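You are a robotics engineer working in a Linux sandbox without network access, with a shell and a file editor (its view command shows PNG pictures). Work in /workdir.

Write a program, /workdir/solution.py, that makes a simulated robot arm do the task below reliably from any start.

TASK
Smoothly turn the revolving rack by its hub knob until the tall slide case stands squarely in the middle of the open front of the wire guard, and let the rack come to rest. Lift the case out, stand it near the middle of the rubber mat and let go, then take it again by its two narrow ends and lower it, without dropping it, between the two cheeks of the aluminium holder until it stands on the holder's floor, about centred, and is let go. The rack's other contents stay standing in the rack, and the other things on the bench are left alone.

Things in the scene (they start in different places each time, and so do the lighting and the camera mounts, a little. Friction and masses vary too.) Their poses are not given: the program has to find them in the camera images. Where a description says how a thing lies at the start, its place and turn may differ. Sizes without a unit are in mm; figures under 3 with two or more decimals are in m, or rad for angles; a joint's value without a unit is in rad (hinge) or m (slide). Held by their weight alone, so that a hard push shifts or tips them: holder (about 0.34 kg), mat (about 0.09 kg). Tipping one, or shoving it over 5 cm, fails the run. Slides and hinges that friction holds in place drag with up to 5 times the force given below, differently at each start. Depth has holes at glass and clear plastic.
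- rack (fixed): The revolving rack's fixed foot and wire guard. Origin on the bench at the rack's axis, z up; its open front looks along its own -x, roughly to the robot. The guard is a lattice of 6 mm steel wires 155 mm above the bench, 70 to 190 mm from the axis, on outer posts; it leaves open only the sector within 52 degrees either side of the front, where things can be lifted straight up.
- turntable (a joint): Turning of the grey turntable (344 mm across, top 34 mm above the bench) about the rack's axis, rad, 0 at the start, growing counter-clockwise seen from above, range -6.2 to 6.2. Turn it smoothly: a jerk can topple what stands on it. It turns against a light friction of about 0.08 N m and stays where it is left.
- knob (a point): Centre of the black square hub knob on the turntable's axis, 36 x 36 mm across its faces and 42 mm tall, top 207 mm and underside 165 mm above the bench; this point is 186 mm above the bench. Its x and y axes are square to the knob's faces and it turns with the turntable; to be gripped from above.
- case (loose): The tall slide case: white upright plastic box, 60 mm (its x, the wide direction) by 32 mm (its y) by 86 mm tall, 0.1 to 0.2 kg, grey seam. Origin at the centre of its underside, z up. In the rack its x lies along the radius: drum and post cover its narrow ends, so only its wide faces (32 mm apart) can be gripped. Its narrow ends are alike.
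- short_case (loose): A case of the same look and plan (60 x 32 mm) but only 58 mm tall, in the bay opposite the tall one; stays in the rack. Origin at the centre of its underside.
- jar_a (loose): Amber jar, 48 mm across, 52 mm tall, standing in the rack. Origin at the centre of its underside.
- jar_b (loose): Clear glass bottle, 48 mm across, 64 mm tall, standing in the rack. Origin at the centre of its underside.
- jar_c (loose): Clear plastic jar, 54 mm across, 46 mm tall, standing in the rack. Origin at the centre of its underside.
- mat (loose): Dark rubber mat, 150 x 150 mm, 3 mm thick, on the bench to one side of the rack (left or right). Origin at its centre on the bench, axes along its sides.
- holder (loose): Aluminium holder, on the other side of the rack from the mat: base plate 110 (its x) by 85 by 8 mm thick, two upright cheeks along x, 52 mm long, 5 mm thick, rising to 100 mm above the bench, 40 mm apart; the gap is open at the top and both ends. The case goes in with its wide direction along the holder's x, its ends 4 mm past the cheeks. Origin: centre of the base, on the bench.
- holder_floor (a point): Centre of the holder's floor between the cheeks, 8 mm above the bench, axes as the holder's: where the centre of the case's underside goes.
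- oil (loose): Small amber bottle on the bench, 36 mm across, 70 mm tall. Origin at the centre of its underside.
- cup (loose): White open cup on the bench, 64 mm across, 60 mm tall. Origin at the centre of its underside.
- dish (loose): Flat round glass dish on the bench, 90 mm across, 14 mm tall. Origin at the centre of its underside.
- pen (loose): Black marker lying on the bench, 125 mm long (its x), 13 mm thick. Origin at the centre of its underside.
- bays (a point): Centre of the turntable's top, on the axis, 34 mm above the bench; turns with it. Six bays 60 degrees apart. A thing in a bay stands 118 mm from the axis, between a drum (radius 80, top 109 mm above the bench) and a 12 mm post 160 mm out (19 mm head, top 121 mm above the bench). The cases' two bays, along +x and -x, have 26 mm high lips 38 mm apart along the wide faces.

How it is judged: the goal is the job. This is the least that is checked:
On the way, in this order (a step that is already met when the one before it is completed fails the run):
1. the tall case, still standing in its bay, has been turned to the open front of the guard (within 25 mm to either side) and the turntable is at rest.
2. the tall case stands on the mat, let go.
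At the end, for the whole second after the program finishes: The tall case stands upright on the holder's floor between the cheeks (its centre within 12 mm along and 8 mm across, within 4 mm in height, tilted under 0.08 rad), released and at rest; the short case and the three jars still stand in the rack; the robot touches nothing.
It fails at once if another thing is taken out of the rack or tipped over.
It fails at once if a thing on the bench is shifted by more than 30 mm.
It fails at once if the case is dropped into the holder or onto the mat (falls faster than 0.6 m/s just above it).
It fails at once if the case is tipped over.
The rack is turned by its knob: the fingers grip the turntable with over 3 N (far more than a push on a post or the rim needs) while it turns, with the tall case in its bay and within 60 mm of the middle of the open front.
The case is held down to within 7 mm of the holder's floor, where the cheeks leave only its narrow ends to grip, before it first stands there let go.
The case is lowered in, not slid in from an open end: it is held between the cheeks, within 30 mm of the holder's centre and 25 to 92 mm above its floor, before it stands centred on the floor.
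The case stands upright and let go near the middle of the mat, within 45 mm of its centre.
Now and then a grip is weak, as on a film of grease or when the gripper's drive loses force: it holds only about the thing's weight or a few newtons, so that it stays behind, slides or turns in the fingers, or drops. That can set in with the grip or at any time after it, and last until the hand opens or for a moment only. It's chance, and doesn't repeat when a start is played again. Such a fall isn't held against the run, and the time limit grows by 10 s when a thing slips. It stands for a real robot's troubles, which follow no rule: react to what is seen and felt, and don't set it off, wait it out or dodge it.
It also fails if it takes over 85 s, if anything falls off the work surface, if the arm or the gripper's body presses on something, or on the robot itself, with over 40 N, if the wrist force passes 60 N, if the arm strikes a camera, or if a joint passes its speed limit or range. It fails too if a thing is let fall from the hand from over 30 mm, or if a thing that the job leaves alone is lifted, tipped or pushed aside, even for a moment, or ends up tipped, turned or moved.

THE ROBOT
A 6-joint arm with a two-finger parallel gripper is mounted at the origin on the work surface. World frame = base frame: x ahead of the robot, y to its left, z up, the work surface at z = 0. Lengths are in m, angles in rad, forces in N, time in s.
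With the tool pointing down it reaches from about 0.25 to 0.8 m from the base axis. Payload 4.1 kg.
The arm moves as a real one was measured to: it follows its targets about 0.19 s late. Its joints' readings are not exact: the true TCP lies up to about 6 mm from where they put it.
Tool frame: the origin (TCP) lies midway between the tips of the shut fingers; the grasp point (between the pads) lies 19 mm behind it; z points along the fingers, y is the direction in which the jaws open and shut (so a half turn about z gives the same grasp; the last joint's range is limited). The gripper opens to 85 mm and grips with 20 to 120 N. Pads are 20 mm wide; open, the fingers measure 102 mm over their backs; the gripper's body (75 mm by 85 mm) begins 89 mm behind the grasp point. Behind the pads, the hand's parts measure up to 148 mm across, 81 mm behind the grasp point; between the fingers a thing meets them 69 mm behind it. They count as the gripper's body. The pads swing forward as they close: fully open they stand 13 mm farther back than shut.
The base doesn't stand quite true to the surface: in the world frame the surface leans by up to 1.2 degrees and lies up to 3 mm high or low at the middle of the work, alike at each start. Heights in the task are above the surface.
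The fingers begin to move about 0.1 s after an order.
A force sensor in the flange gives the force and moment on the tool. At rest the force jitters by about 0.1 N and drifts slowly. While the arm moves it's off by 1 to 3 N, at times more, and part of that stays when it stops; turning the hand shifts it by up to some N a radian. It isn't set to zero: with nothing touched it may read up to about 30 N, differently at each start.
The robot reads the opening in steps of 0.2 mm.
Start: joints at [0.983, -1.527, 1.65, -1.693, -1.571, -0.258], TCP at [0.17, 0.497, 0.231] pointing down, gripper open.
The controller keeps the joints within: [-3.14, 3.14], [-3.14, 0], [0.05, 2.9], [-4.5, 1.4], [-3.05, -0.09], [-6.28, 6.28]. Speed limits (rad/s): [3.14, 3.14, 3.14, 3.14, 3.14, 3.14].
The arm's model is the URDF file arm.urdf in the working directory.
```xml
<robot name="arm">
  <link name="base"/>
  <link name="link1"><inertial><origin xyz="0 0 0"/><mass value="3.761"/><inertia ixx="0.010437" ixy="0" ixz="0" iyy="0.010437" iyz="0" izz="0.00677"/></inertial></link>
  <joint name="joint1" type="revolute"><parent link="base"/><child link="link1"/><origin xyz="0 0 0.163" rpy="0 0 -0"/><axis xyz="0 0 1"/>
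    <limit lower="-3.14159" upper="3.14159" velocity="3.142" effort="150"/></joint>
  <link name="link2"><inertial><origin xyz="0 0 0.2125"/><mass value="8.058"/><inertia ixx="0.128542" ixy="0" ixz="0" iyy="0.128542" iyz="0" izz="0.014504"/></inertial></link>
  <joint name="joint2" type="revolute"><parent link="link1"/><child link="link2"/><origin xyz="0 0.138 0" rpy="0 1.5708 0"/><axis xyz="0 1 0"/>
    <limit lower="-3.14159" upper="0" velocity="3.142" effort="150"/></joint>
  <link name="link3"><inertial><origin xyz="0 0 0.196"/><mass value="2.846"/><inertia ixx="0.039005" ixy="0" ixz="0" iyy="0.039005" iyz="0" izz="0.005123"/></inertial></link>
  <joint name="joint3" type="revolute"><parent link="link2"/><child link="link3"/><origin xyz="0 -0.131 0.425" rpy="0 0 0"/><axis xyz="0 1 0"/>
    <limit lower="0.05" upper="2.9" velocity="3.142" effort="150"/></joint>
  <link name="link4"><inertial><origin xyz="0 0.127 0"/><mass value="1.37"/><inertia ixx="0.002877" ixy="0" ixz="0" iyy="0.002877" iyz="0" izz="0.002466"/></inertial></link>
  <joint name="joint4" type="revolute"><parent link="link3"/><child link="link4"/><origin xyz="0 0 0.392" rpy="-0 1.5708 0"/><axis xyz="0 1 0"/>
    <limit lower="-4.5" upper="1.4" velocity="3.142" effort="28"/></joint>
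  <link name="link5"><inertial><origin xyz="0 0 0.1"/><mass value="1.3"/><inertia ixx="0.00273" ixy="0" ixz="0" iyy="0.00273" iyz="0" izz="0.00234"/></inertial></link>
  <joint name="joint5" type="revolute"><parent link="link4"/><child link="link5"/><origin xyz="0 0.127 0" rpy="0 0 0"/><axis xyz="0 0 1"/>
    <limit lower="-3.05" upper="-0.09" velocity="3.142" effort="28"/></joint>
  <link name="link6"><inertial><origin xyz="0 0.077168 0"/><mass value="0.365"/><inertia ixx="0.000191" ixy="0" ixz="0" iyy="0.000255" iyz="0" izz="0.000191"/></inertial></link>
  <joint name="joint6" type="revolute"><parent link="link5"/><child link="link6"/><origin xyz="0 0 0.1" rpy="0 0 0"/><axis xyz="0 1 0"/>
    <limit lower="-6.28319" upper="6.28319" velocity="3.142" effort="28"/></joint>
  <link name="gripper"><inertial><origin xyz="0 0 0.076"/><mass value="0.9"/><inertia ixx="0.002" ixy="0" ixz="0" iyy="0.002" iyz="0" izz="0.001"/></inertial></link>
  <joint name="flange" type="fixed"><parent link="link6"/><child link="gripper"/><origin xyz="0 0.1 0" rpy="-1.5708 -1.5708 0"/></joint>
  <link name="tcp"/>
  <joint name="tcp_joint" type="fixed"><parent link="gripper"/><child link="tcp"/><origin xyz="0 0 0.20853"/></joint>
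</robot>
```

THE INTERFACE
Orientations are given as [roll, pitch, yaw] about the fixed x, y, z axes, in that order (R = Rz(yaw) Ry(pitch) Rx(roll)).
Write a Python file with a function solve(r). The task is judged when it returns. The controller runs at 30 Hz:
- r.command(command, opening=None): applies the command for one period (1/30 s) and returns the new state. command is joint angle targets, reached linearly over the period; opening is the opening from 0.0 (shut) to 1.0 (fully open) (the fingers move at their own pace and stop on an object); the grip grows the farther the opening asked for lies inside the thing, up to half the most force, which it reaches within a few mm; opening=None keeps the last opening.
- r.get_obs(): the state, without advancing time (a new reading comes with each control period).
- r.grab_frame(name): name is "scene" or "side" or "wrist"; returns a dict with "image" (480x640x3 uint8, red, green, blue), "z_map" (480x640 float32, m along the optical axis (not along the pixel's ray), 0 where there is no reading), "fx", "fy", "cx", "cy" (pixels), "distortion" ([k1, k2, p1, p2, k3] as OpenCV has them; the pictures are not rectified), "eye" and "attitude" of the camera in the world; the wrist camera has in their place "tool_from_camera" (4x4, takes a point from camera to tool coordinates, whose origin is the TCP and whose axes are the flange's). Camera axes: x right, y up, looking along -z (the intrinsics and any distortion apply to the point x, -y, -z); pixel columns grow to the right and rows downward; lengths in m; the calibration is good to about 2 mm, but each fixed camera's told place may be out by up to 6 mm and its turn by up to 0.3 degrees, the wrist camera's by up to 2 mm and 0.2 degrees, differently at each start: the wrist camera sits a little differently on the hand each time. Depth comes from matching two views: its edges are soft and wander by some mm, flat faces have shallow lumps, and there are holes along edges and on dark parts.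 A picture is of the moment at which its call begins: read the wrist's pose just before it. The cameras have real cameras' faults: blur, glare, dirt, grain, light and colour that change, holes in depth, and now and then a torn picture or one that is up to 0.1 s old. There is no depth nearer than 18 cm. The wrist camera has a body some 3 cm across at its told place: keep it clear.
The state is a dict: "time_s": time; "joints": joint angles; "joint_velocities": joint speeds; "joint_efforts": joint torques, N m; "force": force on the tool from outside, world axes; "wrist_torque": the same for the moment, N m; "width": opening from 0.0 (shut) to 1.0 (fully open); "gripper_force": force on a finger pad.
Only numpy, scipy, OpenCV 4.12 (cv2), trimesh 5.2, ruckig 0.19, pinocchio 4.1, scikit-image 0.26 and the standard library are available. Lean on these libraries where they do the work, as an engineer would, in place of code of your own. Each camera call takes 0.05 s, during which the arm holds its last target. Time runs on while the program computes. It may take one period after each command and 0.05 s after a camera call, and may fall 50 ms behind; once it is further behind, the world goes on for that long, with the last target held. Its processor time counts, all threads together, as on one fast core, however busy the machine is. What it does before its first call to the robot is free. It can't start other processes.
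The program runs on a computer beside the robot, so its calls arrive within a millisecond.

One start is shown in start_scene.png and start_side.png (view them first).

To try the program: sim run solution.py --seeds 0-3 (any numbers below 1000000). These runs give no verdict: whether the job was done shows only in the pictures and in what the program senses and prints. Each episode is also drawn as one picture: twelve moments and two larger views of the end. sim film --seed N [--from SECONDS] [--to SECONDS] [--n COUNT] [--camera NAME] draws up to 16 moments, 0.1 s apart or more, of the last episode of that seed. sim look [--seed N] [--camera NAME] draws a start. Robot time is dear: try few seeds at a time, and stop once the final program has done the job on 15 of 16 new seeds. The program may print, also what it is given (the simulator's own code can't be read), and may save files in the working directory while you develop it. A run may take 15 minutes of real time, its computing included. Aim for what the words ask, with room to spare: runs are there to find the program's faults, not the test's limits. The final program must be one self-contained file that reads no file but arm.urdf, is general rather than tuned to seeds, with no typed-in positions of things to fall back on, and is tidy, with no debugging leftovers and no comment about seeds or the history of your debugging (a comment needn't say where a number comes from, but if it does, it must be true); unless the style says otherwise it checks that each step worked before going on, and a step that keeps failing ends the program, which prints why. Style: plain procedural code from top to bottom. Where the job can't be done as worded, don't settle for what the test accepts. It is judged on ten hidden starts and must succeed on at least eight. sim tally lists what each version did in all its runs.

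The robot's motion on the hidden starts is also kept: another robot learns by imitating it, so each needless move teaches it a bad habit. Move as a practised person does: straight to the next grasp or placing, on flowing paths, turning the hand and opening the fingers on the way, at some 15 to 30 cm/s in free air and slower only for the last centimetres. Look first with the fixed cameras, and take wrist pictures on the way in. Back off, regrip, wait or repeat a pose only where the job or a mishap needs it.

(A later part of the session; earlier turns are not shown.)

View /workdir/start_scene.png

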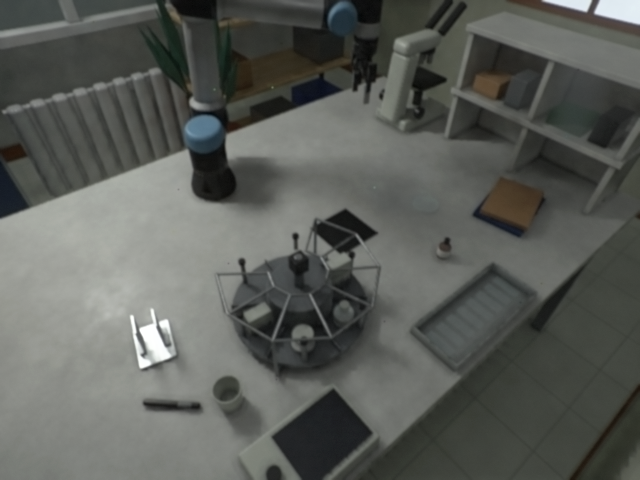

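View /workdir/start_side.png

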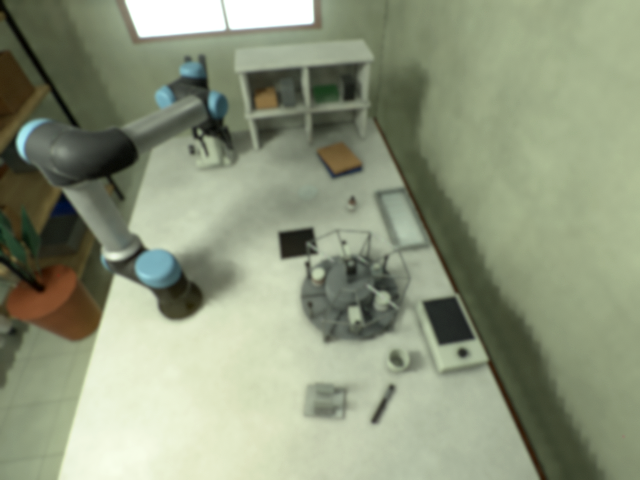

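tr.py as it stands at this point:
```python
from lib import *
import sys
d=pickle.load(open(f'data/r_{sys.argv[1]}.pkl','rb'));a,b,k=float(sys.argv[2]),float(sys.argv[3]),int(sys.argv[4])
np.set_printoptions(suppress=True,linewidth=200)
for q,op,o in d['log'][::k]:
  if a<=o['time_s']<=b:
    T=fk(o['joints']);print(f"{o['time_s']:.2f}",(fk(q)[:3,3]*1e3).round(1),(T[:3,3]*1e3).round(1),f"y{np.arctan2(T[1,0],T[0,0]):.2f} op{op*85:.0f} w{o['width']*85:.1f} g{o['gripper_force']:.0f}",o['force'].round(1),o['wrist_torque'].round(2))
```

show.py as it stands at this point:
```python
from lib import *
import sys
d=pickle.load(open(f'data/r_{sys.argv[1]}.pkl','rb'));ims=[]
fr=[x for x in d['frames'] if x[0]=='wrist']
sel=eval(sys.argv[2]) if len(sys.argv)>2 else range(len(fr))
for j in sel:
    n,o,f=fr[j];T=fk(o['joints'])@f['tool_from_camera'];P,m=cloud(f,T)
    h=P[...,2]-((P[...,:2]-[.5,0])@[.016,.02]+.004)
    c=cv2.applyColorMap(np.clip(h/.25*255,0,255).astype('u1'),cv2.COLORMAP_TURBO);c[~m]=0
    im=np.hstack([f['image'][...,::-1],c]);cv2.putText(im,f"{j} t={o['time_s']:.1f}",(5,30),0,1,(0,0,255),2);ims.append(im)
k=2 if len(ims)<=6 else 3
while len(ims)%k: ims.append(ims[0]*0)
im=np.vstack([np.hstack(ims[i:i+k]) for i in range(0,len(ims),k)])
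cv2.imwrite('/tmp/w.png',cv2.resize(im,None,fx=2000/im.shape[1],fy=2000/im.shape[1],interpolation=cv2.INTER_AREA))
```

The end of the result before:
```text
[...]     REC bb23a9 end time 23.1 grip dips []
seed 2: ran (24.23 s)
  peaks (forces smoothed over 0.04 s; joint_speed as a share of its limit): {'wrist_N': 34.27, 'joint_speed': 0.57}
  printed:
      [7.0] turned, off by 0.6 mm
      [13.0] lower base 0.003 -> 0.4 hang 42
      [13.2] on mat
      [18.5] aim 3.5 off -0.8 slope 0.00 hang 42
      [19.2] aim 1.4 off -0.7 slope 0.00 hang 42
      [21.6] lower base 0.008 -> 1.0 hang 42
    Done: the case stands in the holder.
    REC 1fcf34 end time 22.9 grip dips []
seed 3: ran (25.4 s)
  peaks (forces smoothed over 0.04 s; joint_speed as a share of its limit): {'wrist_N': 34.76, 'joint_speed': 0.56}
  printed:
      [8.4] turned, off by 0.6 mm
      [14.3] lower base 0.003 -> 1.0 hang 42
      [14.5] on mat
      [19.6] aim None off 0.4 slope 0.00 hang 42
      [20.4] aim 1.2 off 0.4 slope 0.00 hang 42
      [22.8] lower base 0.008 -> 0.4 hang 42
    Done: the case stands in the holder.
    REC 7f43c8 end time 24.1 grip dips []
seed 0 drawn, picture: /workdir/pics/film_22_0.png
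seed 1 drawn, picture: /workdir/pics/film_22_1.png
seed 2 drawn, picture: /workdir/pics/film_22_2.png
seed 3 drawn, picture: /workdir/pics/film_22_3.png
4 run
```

```bash
cd /workdir; python tr.py 10e3e2 10.2 11.4 1; echo; python tr.py 10e3e2 13.6 14.2 1; echo; python tr.py 1fcf34 12.7 13.2 1;echo;  python tr.py 1fcf34 20 21.9 2; python show.py 10e3e2
```

View /tmp/w.png

View /workdir/pics/film_22_2.png

```text
10.22 [474.8 -88.7  80.8] [474.8 -88.8  81.4] y2.94 op30 w51.6 g0 [ -4.6   1.7 -14.6] [ 0.13  0.11 -0.06]
10.25 [474.8 -88.7  80.8] [474.8 -88.7  81.2] y2.94 op30 w46.7 g0 [ -4.7   1.8 -14.2] [ 0.12  0.09 -0.05]
10.28 [474.8 -88.7  80.8] [474.8 -88.7  81.1] y2.94 op30 w41.8 g0 [ -4.    1.9 -14.5] [ 0.11  0.09 -0.03]
10.32 [474.8 -88.7  80.8] [474.8 -88.7  81. ] y2.94 op30 w36.6 g0 [ -4.4   1.3 -14.5] [ 0.11  0.1  -0.03]
10.35 [474.8 -88.7  80.8] [474.8 -88.8  80.9] y2.94 op30 w32.0 g0 [ -4.2   0.2 -13.7] [-0.06  0.09 -0.04]
10.38 [474.8 -88.7  80.8] [474.9 -88.8  81.1] y2.94 op30 w31.0 g25 [-6.3  2.2 -8.6] [ 0.34  0.6  -0.03]
10.42 [474.8 -88.7  80.8] [474.9 -88.8  81.1] y2.94 op30 w31.0 g25 [-5.9  2.1 -9.6] [ 0.29  0.46 -0.04]
10.45 [474.8 -88.7  80.8] [474.9 -88.8  81.1] y2.94 op30 w31.0 g25 [-5.8  2.4 -9.8] [ 0.31  0.48 -0.03]
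10.48 [474.8 -88.8  80.8] [474.9 -88.8  81.1] y2.94 op30 w31.0 g25 [-5.7  2.4 -9.4] [ 0.32  0.5  -0.04]
10.52 [474.8 -88.8  81. ] [474.9 -88.8  81.1] y2.94 op30 w31.0 g25 [-5.9  2.6 -9.5] [ 0.33  0.51 -0.05]
10.55 [474.8 -88.8  81.6] [474.9 -88.8  81.1] y2.94 op30 w31.0 g25 [-5.5  2.5 -9.9] [ 0.31  0.44 -0.04]
10.58 [474.8 -88.8  82.7] [474.9 -88.8  81.1] y2.94 op30 w31.0 g25 [ -4.6   1.9 -12.3] [ 0.18  0.19 -0.05]
10.62 [474.8 -88.8  84.4] [474.9 -88.8  81.1] y2.94 op30 w31.0 g25 [ -4.5   1.7 -15.2] [ 0.11  0.1  -0.04]
10.65 [474.8 -88.9  86.9] [474.8 -88.7  81.3] y2.94 op30 w31.0 g25 [ -4.2   1.7 -15.5] [ 0.12  0.11 -0.05]
10.68 [474.8 -88.9  90.2] [474.7 -88.7  81.8] y2.94 op30 w31.0 g25 [ -3.9   1.8 -15.7] [ 0.13  0.1  -0.05]
10.72 [474.8 -89.   94.4] [474.6 -88.7  82.8] y2.94 op30 w31.0 g25 [ -4.5   1.5 -15.2] [ 0.11  0.12 -0.05]
10.75 [474.8 -89.1  99.4] [474.6 -88.8  84.2] y2.94 op30 w31.0 g25 [ -5.2   1.5 -16.1] [ 0.12  0.13 -0.05]
10.78 [474.8 -89.3 105.1] [474.6 -88.8  86.2] y2.94 op30 w31.0 g25 [ -5.4   1.2 -16.4] [ 0.13  0.12 -0.03]
10.82 [474.7 -89.4 111.7] [474.6 -88.8  88.9] y2.94 op30 w31.0 g25 [ -5.    1.  -16.7] [ 0.13  0.11 -0.05]
10.85 [474.7 -89.5 118.8] [474.6 -88.9  92.2] y2.94 op30 w31.0 g25 [ -5.1   1.6 -17.3] [ 0.15  0.12 -0.04]
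10.88 [474.7 -89.7 126.3] [474.6 -89.   96.3] y2.94 op30 w31.0 g25 [ -4.7   1.8 -16.4] [ 0.15  0.11 -0.03]
10.92 [474.7 -89.9 134.1] [474.7 -89.1 101.1] y2.94 op30 w31.5 g9 [ -3.9   1.4 -17.3] [ 0.15  0.1  -0.05]
10.95 [474.7 -90.  142.1] [474.8 -89.3 106.5] y2.94 op27 w31.5 g9 [ -3.6   1.2 -16.9] [ 0.11  0.07 -0.04]
10.98 [474.6 -90.2 150. ] [474.8 -89.5 112.5] y2.94 op27 w31.0 g19 [ -3.9   1.3 -17.5] [ 0.12  0.04 -0.04]
11.02 [474.6 -90.4 157.6] [474.9 -89.6 119.1] y2.94 op30 w31.0 g22 [ -4.2   1.1 -16.5] [ 0.11  0.1  -0.04]
11.05 [474.6 -90.5 164.8] [475.  -89.8 126. ] y2.94 op30 w29.5 g61 [ -3.5   1.9 -16.4] [ 0.12  0.11 -0.06]
11.08 [474.6 -90.6 171.4] [475.1 -90.  133.1] y2.94 op30 w29.5 g61 [ -4.7   0.8 -17.7] [ 0.13  0.11 -0.04]
11.12 [474.6 -90.8 177.3] [475.1 -90.2 140.4] y2.94 op30 w30.5 g34 [ -5.7   0.7 -16.7] [ 0.11  0.13 -0.03]
11.15 [474.6 -90.9 182.4] [475.2 -90.4 147.5] y2.94 op30 w30.7 g31 [ -5.3   1.8 -16.9] [ 0.13  0.11 -0.03]
11.18 [474.6 -91.  186.7] [475.2 -90.6 154.5] y2.94 op30 w30.7 g31 [ -5.1   2.1 -17. ] [ 0.13  0.1  -0.05]
11.22 [474.5 -91.  190.2] [475.2 -90.7 161.1] y2.94 op30 w30.7 g31 [ -5.9   2.3 -17.4] [ 0.13  0.12 -0.04]
11.25 [474.5 -91.1 192.8] [475.2 -90.9 167.3] y2.94 op30 w30.7 g31 [ -4.8   1.9 -15.2] [ 0.13  0.13 -0.06]
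11.28 [474.5 -91.1 194.6] [475.2 -91.  172.9] y2.94 op30 w30.7 g31 [ -5.1   1.6 -15.6] [ 0.15  0.11 -0.05]
11.32 [474.3 -91.3 195.8] [475.1 -91.1 177.9] y2.94 op30 w30.7 g31 [ -5.    0.9 -15.6] [ 0.14  0.08 -0.04]
11.35 [473.8 -91.7 196.4] [475.  -91.1 182.1] y2.94 op30 w30.7 g31 [ -5.4   2.1 -15.3] [ 0.17  0.13 -0.04]
11.38 [472.9 -92.5 196.7] [474.9 -91.2 185.7] y2.94 op30 w30.7 g31 [ -5.    1.7 -15.1] [ 0.15  0.11 -0.04]

13.60 [ 414.9 -416.2   53.8] [ 414.8 -416.6   71.4] y2.94 op30 w30.7 g31 [ -4.7   1.6 -16.7] [ 0.12  0.11 -0.04]
13.63 [ 414.9 -416.2   52.7] [ 414.8 -416.5   67.2] y2.94 op30 w30.7 g31 [ -5.    1.  -17.1] [ 0.08  0.11 -0.04]
13.67 [ 414.9 -416.2   51.9] [ 414.8 -416.4   63.7] y2.94 op30 w30.7 g31 [ -4.3   2.1 -16.2] [ 0.13  0.11 -0.05]
13.70 [ 414.9 -416.1   51.3] [ 414.8 -416.3   60.8] y2.94 op30 w30.7 g31 [ -4.5   1.6 -16.3] [ 0.13  0.13 -0.04]
13.73 [ 414.9 -416.1   50.7] [ 414.8 -416.2   58.4] y2.94 op30 w30.7 g31 [ -4.1   2.  -16. ] [ 0.13  0.09 -0.03]
13.77 [ 414.9 -416.1   50.1] [ 414.8 -416.2   56.5] y2.94 op30 w30.7 g31 [ -4.5   1.8 -15.7] [ 0.13  0.1  -0.04]
13.80 [ 414.9 -416.1   49.5] [ 414.8 -416.1   54.9] y2.94 op30 w30.7 g31 [ -4.8   1.3 -15.3] [ 0.13  0.09 -0.05]
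13.83 [ 414.9 -416.1   48.9] [ 414.8 -416.2   53.6] y2.94 op30 w30.7 g31 [ -5.3   1.3 -15.6] [ 0.1   0.11 -0.05]
13.87 [ 414.9 -416.1   48.3] [ 414.8 -416.1   52.5] y2.94 op30 w30.7 g31 [ -5.3   2.1 -15. ] [ 0.13  0.14 -0.04]
13.90 [ 414.9 -416.1   47.7] [ 414.8 -416.1   51.5] y2.94 op30 w30.7 g31 [ -5.4   2.2 -15. ] [ 0.15  0.15 -0.07]
13.93 [ 414.9 -416.1   47.1] [ 414.8 -416.1   50.7] y2.94 op30 w30.7 g31 [ -5.8   2.7 -11.9] [ 0.28  0.36 -0.05]
13.97 [ 414.9 -416.    46.5] [ 414.8 -416.2   50.3] y2.94 op30 w30.7 g34 [-13.7   9.8  11.3] [2.93 2.25 0.14]
14.00 [ 414.9 -416.2   54.2] [ 414.9 -416.3   50.2] y2.95 op30 w30.7 g34 [-16.3  14.   20.9] [4.32 3.17 0.2 ]
14.03 [ 414.9 -416.2   54.2] [ 414.9 -416.4   50.3] y2.95 op30 w30.7 g34 [-16.1  14.   18. ] [4.27 3.06 0.22]
14.07 [ 414.9 -416.1   50.3] [ 414.9 -416.2   50.6] y2.95 op85 w30.7 g32 [-9.   7.  -5.5] [1.8  1.17 0.07]
14.10 [ 414.9 -416.1   50.3] [ 414.9 -416.2   50.8] y2.95 op85 w30.7 g31 [ -5.6   2.4 -14.9] [ 0.18  0.16 -0.06]
14.13 [ 414.9 -416.1   50.3] [ 414.9 -416.2   50.9] y2.95 op85 w30.7 g31 [ -5.    2.1 -15.3] [ 0.13  0.12 -0.05]
14.17 [ 414.9 -416.1   50.3] [ 414.9 -416.2   50.8] y2.94 op85 w34.2 g0 [ -5.3   2.4 -13.9] [ 0.14  0.14 -0.06]
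14.20 [ 414.9 -416.1   50.3] [ 414.9 -416.2   50.8] y2.94 op85 w39.1 g0 [ -5.1   2.2 -14.3] [ 0.15  0.13 -0.06]

12.70 [349.6 248.9  55. ] [349.4 248.8  58.1] y2.98 op30 w31.0 g26 [ -1.5  -1.7 -13.4] [-0.23  0.05  0.02]
12.73 [349.6 248.9  54.4] [349.4 248.8  57.5] y2.98 op30 w31.0 g26 [ -1.2  -1.1 -14.1] [-0.22  0.05  0.01]
12.77 [349.6 248.9  53.8] [349.5 248.8  56.9] y2.98 op30 w31.0 g26 [ -1.4  -0.7 -14. ] [-0.22  0.07  0.03]
12.80 [349.6 248.9  53.2] [349.5 248.8  56.3] y2.98 op30 w31.0 g26 [ -1.4  -0.4 -14.3] [-0.23  0.04  0.02]
12.83 [349.6 248.9  52.6] [349.5 248.8  55.7] y2.98 op30 w31.0 g26 [ -1.9  -0.5 -13.5] [-0.22  0.06  0.03]
12.87 [349.6 249.   52. ] [349.5 248.8  55.1] y2.98 op30 w31.0 g26 [ -2.   -0.3 -13.3] [-0.21  0.05  0.01]
12.90 [349.6 249.   51.4] [349.5 248.9  54.5] y2.98 op30 w31.0 g26 [ -1.8  -0.6 -14.2] [-0.23  0.05  0.03]
12.93 [349.6 249.   50.8] [349.5 248.9  53.8] y2.98 op30 w31.0 g26 [ -1.9  -1.4 -14. ] [-0.21  0.05  0.03]
12.97 [349.6 249.   50.2] [349.6 248.9  53.4] y2.98 op30 w31.0 g28 [-6.8 -4.4  7.9] [-1.16  1.85  0.03]
13.00 [349.6 248.9  56.5] [349.9 248.9  53.2] y2.98 op30 w31.0 g30 [-15.4  -6.4  22.8] [-1.74  4.15  0.05]
13.03 [349.6 248.9  56.5] [350.  249.   53.3] y2.98 op30 w31.0 g30 [-16.1  -6.2  22.9] [-1.86  4.47  0.08]
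13.07 [349.6 248.9  53.4] [349.8 249.   53.5] y2.98 op85 w31.0 g27 [-4.4 -1.5 -7.9] [-0.42  1.03  0.05]
13.10 [349.6 248.9  53.4] [349.6 249.   53.7] y2.98 op85 w31.0 g26 [ -1.4  -0.8 -13.8] [-0.24  0.08  0.03]
13.13 [349.6 248.9  53.4] [349.6 248.9  53.7] y2.98 op85 w31.0 g26 [ -1.6  -0.8 -14. ] [-0.23  0.06  0.01]
13.17 [349.6 248.9  53.4] [349.6 248.9  53.7] y2.98 op85 w34.7 g0 [ -1.5  -1.  -11.7] [-0.21  0.04 -0.  ]
13.20 [349.6 248.9  53.4] [349.6 248.9  53.7] y2.98 op85 w39.3 g0 [ -1.6  -0.8 -12.3] [-0.22  0.06  0.02]

20.02 [ 384.  -394.   112.1] [ 383.8 -394.3  127.6] y-1.48 op58 w59.0 g24 [ -4.3  -2.9 -13.8] [-0.04 -0.21  0.04]
20.08 [ 384.  -393.8  106.1] [ 383.9 -394.2  121.7] y-1.48 op58 w59.0 g24 [ -4.3  -2.7 -14.4] [-0.02 -0.22  0.04]
20.15 [ 384.1 -393.7  100.1] [ 383.9 -394.1  115.8] y-1.48 op58 w59.0 g24 [ -3.6  -2.5 -14.7] [-0.04 -0.21  0.05]
20.22 [ 384.1 -393.6   94.1] [ 384.  -393.9  109.8] y-1.48 op58 w59.0 g24 [ -3.8  -1.8 -14.7] [-0.03 -0.22  0.04]
20.28 [ 384.1 -393.5   88.1] [ 384.  -393.8  103.8] y-1.48 op58 w59.0 g24 [ -4.   -2.7 -14.8] [-0.03 -0.21  0.05]
20.35 [ 384.2 -393.3   82.1] [ 384.1 -393.6   97.8] y-1.48 op58 w59.0 g24 [ -3.7  -3.2 -14.5] [-0.02 -0.22  0.04]
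20.42 [ 384.2 -393.2   76.2] [ 384.1 -393.5   91.8] y-1.48 op58 w59.0 g24 [ -4.4  -2.7 -14. ] [-0.02 -0.21  0.04]
20.48 [ 384.3 -393.1   70.7] [ 384.2 -393.4   85.8] y-1.48 op58 w59.0 g24 [ -3.5  -1.5 -14.1] [-0.03 -0.21  0.04]
20.55 [ 384.3 -393.    66.1] [ 384.2 -393.2   80. ] y-1.48 op58 w59.0 g24 [ -3.6  -2.4 -14.8] [-0.04 -0.22  0.04]
20.62 [ 384.4 -392.9   62.5] [ 384.2 -393.1   74.5] y-1.48 op58 w59.0 g24 [ -3.7  -1.6 -14.7] [-0.03 -0.21  0.04]
20.68 [ 384.4 -392.8   60. ] [ 384.2 -393.    69.7] y-1.48 op58 w59.0 g24 [ -3.4  -1.8 -14.8] [-0.02 -0.22  0.04]
20.75 [ 384.4 -392.8   58.2] [ 384.3 -392.8   65.6] y-1.48 op58 w59.0 g24 [ -4.2  -1.8 -14.4] [-0.03 -0.21  0.02]
20.82 [ 384.4 -392.8   56.7] [ 384.3 -392.8   62.4] y-1.48 op58 w59.0 g24 [ -4.3  -2.1 -14.2] [-0.02 -0.2   0.05]
20.88 [ 384.4 -392.7   55.4] [ 384.3 -392.7   60. ] y-1.48 op58 w59.0 g24 [ -4.1  -2.5 -14.4] [-0.04 -0.22  0.04]
20.95 [ 384.4 -392.7   54.2] [ 384.3 -392.7   58. ] y-1.48 op58 w59.0 g24 [ -3.8  -2.3 -14.4] [-0.04 -0.23  0.03]
21.02 [ 384.4 -392.7   53. ] [ 384.3 -392.6   56.4] y-1.48 op58 w59.0 g24 [ -3.3  -1.3 -14. ] [-0.04 -0.22  0.03]
21.08 [ 384.4 -392.7   51.8] [ 384.3 -392.6   55. ] y-1.48 op58 w59.0 g24 [ -3.3  -1.3 -14.5] [-0.04 -0.21  0.03]
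21.15 [ 384.5 -392.6   50.6] [ 384.4 -392.6   53.7] y-1.48 op58 w59.0 g24 [ -4.1  -2.4 -14.4] [-0.02 -0.21  0.04]
21.22 [ 384.5 -392.6   49.4] [ 384.4 -392.6   52.4] y-1.48 op58 w59.0 g24 [ -4.4  -1.5 -14.1] [-0.04 -0.21  0.03]
21.28 [ 384.5 -392.6   48.2] [ 384.4 -392.5   51.2] y-1.48 op58 w59.0 g24 [ -4.3  -1.9 -14.4] [-0.03 -0.21  0.03]
21.35 [ 384.5 -392.6   47. ] [ 384.4 -392.5   50. ] y-1.48 op58 w59.0 g24 [ -3.9  -2.1 -14.3] [-0.04 -0.21  0.05]
21.42 [ 384.5 -392.5   45.8] [ 384.4 -392.5   48.8] y-1.48 op58 w59.0 g24 [ -3.3  -1.8 -14.6] [-0.03 -0.21  0.04]
21.48 [ 384.5 -392.5   44.6] [ 384.4 -392.5   47.6] y-1.48 op58 w59.0 g24 [ -4.   -2.4 -13.9] [-0.03 -0.22  0.03]
21.55 [ 384.5 -392.6   50. ] [ 384.5 -392.8   46.9] y-1.48 op58 w59.0 g26 [-6.5 -0.1  3.4] [0.88 0.35 0.09]
21.62 [ 384.5 -392.6   47. ] [ 384.7 -392.9   47.1] y-1.48 op85 w59.0 g25 [ -3.2  -1.8 -11.3] [ 0.16 -0.55  0.05]
21.68 [ 384.5 -392.6   47. ] [ 384.5 -392.5   47.3] y-1.48 op85 w59.0 g24 [ -3.9  -2.5 -13.6] [-0.03 -0.21  0.06]
21.75 [ 384.5 -392.6   47. ] [ 384.5 -392.6   47.3] y-1.48 op85 w67.4 g0 [ -4.1  -2.4 -12. ] [-0.01 -0.2   0.03]
21.82 [ 384.5 -392.6   47.2] [ 384.5 -392.6   47.2] y-1.48 op85 w77.2 g0 [ -3.5  -2.3 -12. ] [-0.03 -0.21  0.04]
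21.88 [ 384.5 -392.6   48.8] [ 384.5 -392.6   47.2] y-1.48 op85 w84.8 g0 [ -3.7  -3.1 -11.9] [-0.03 -0.21  0.04]
```

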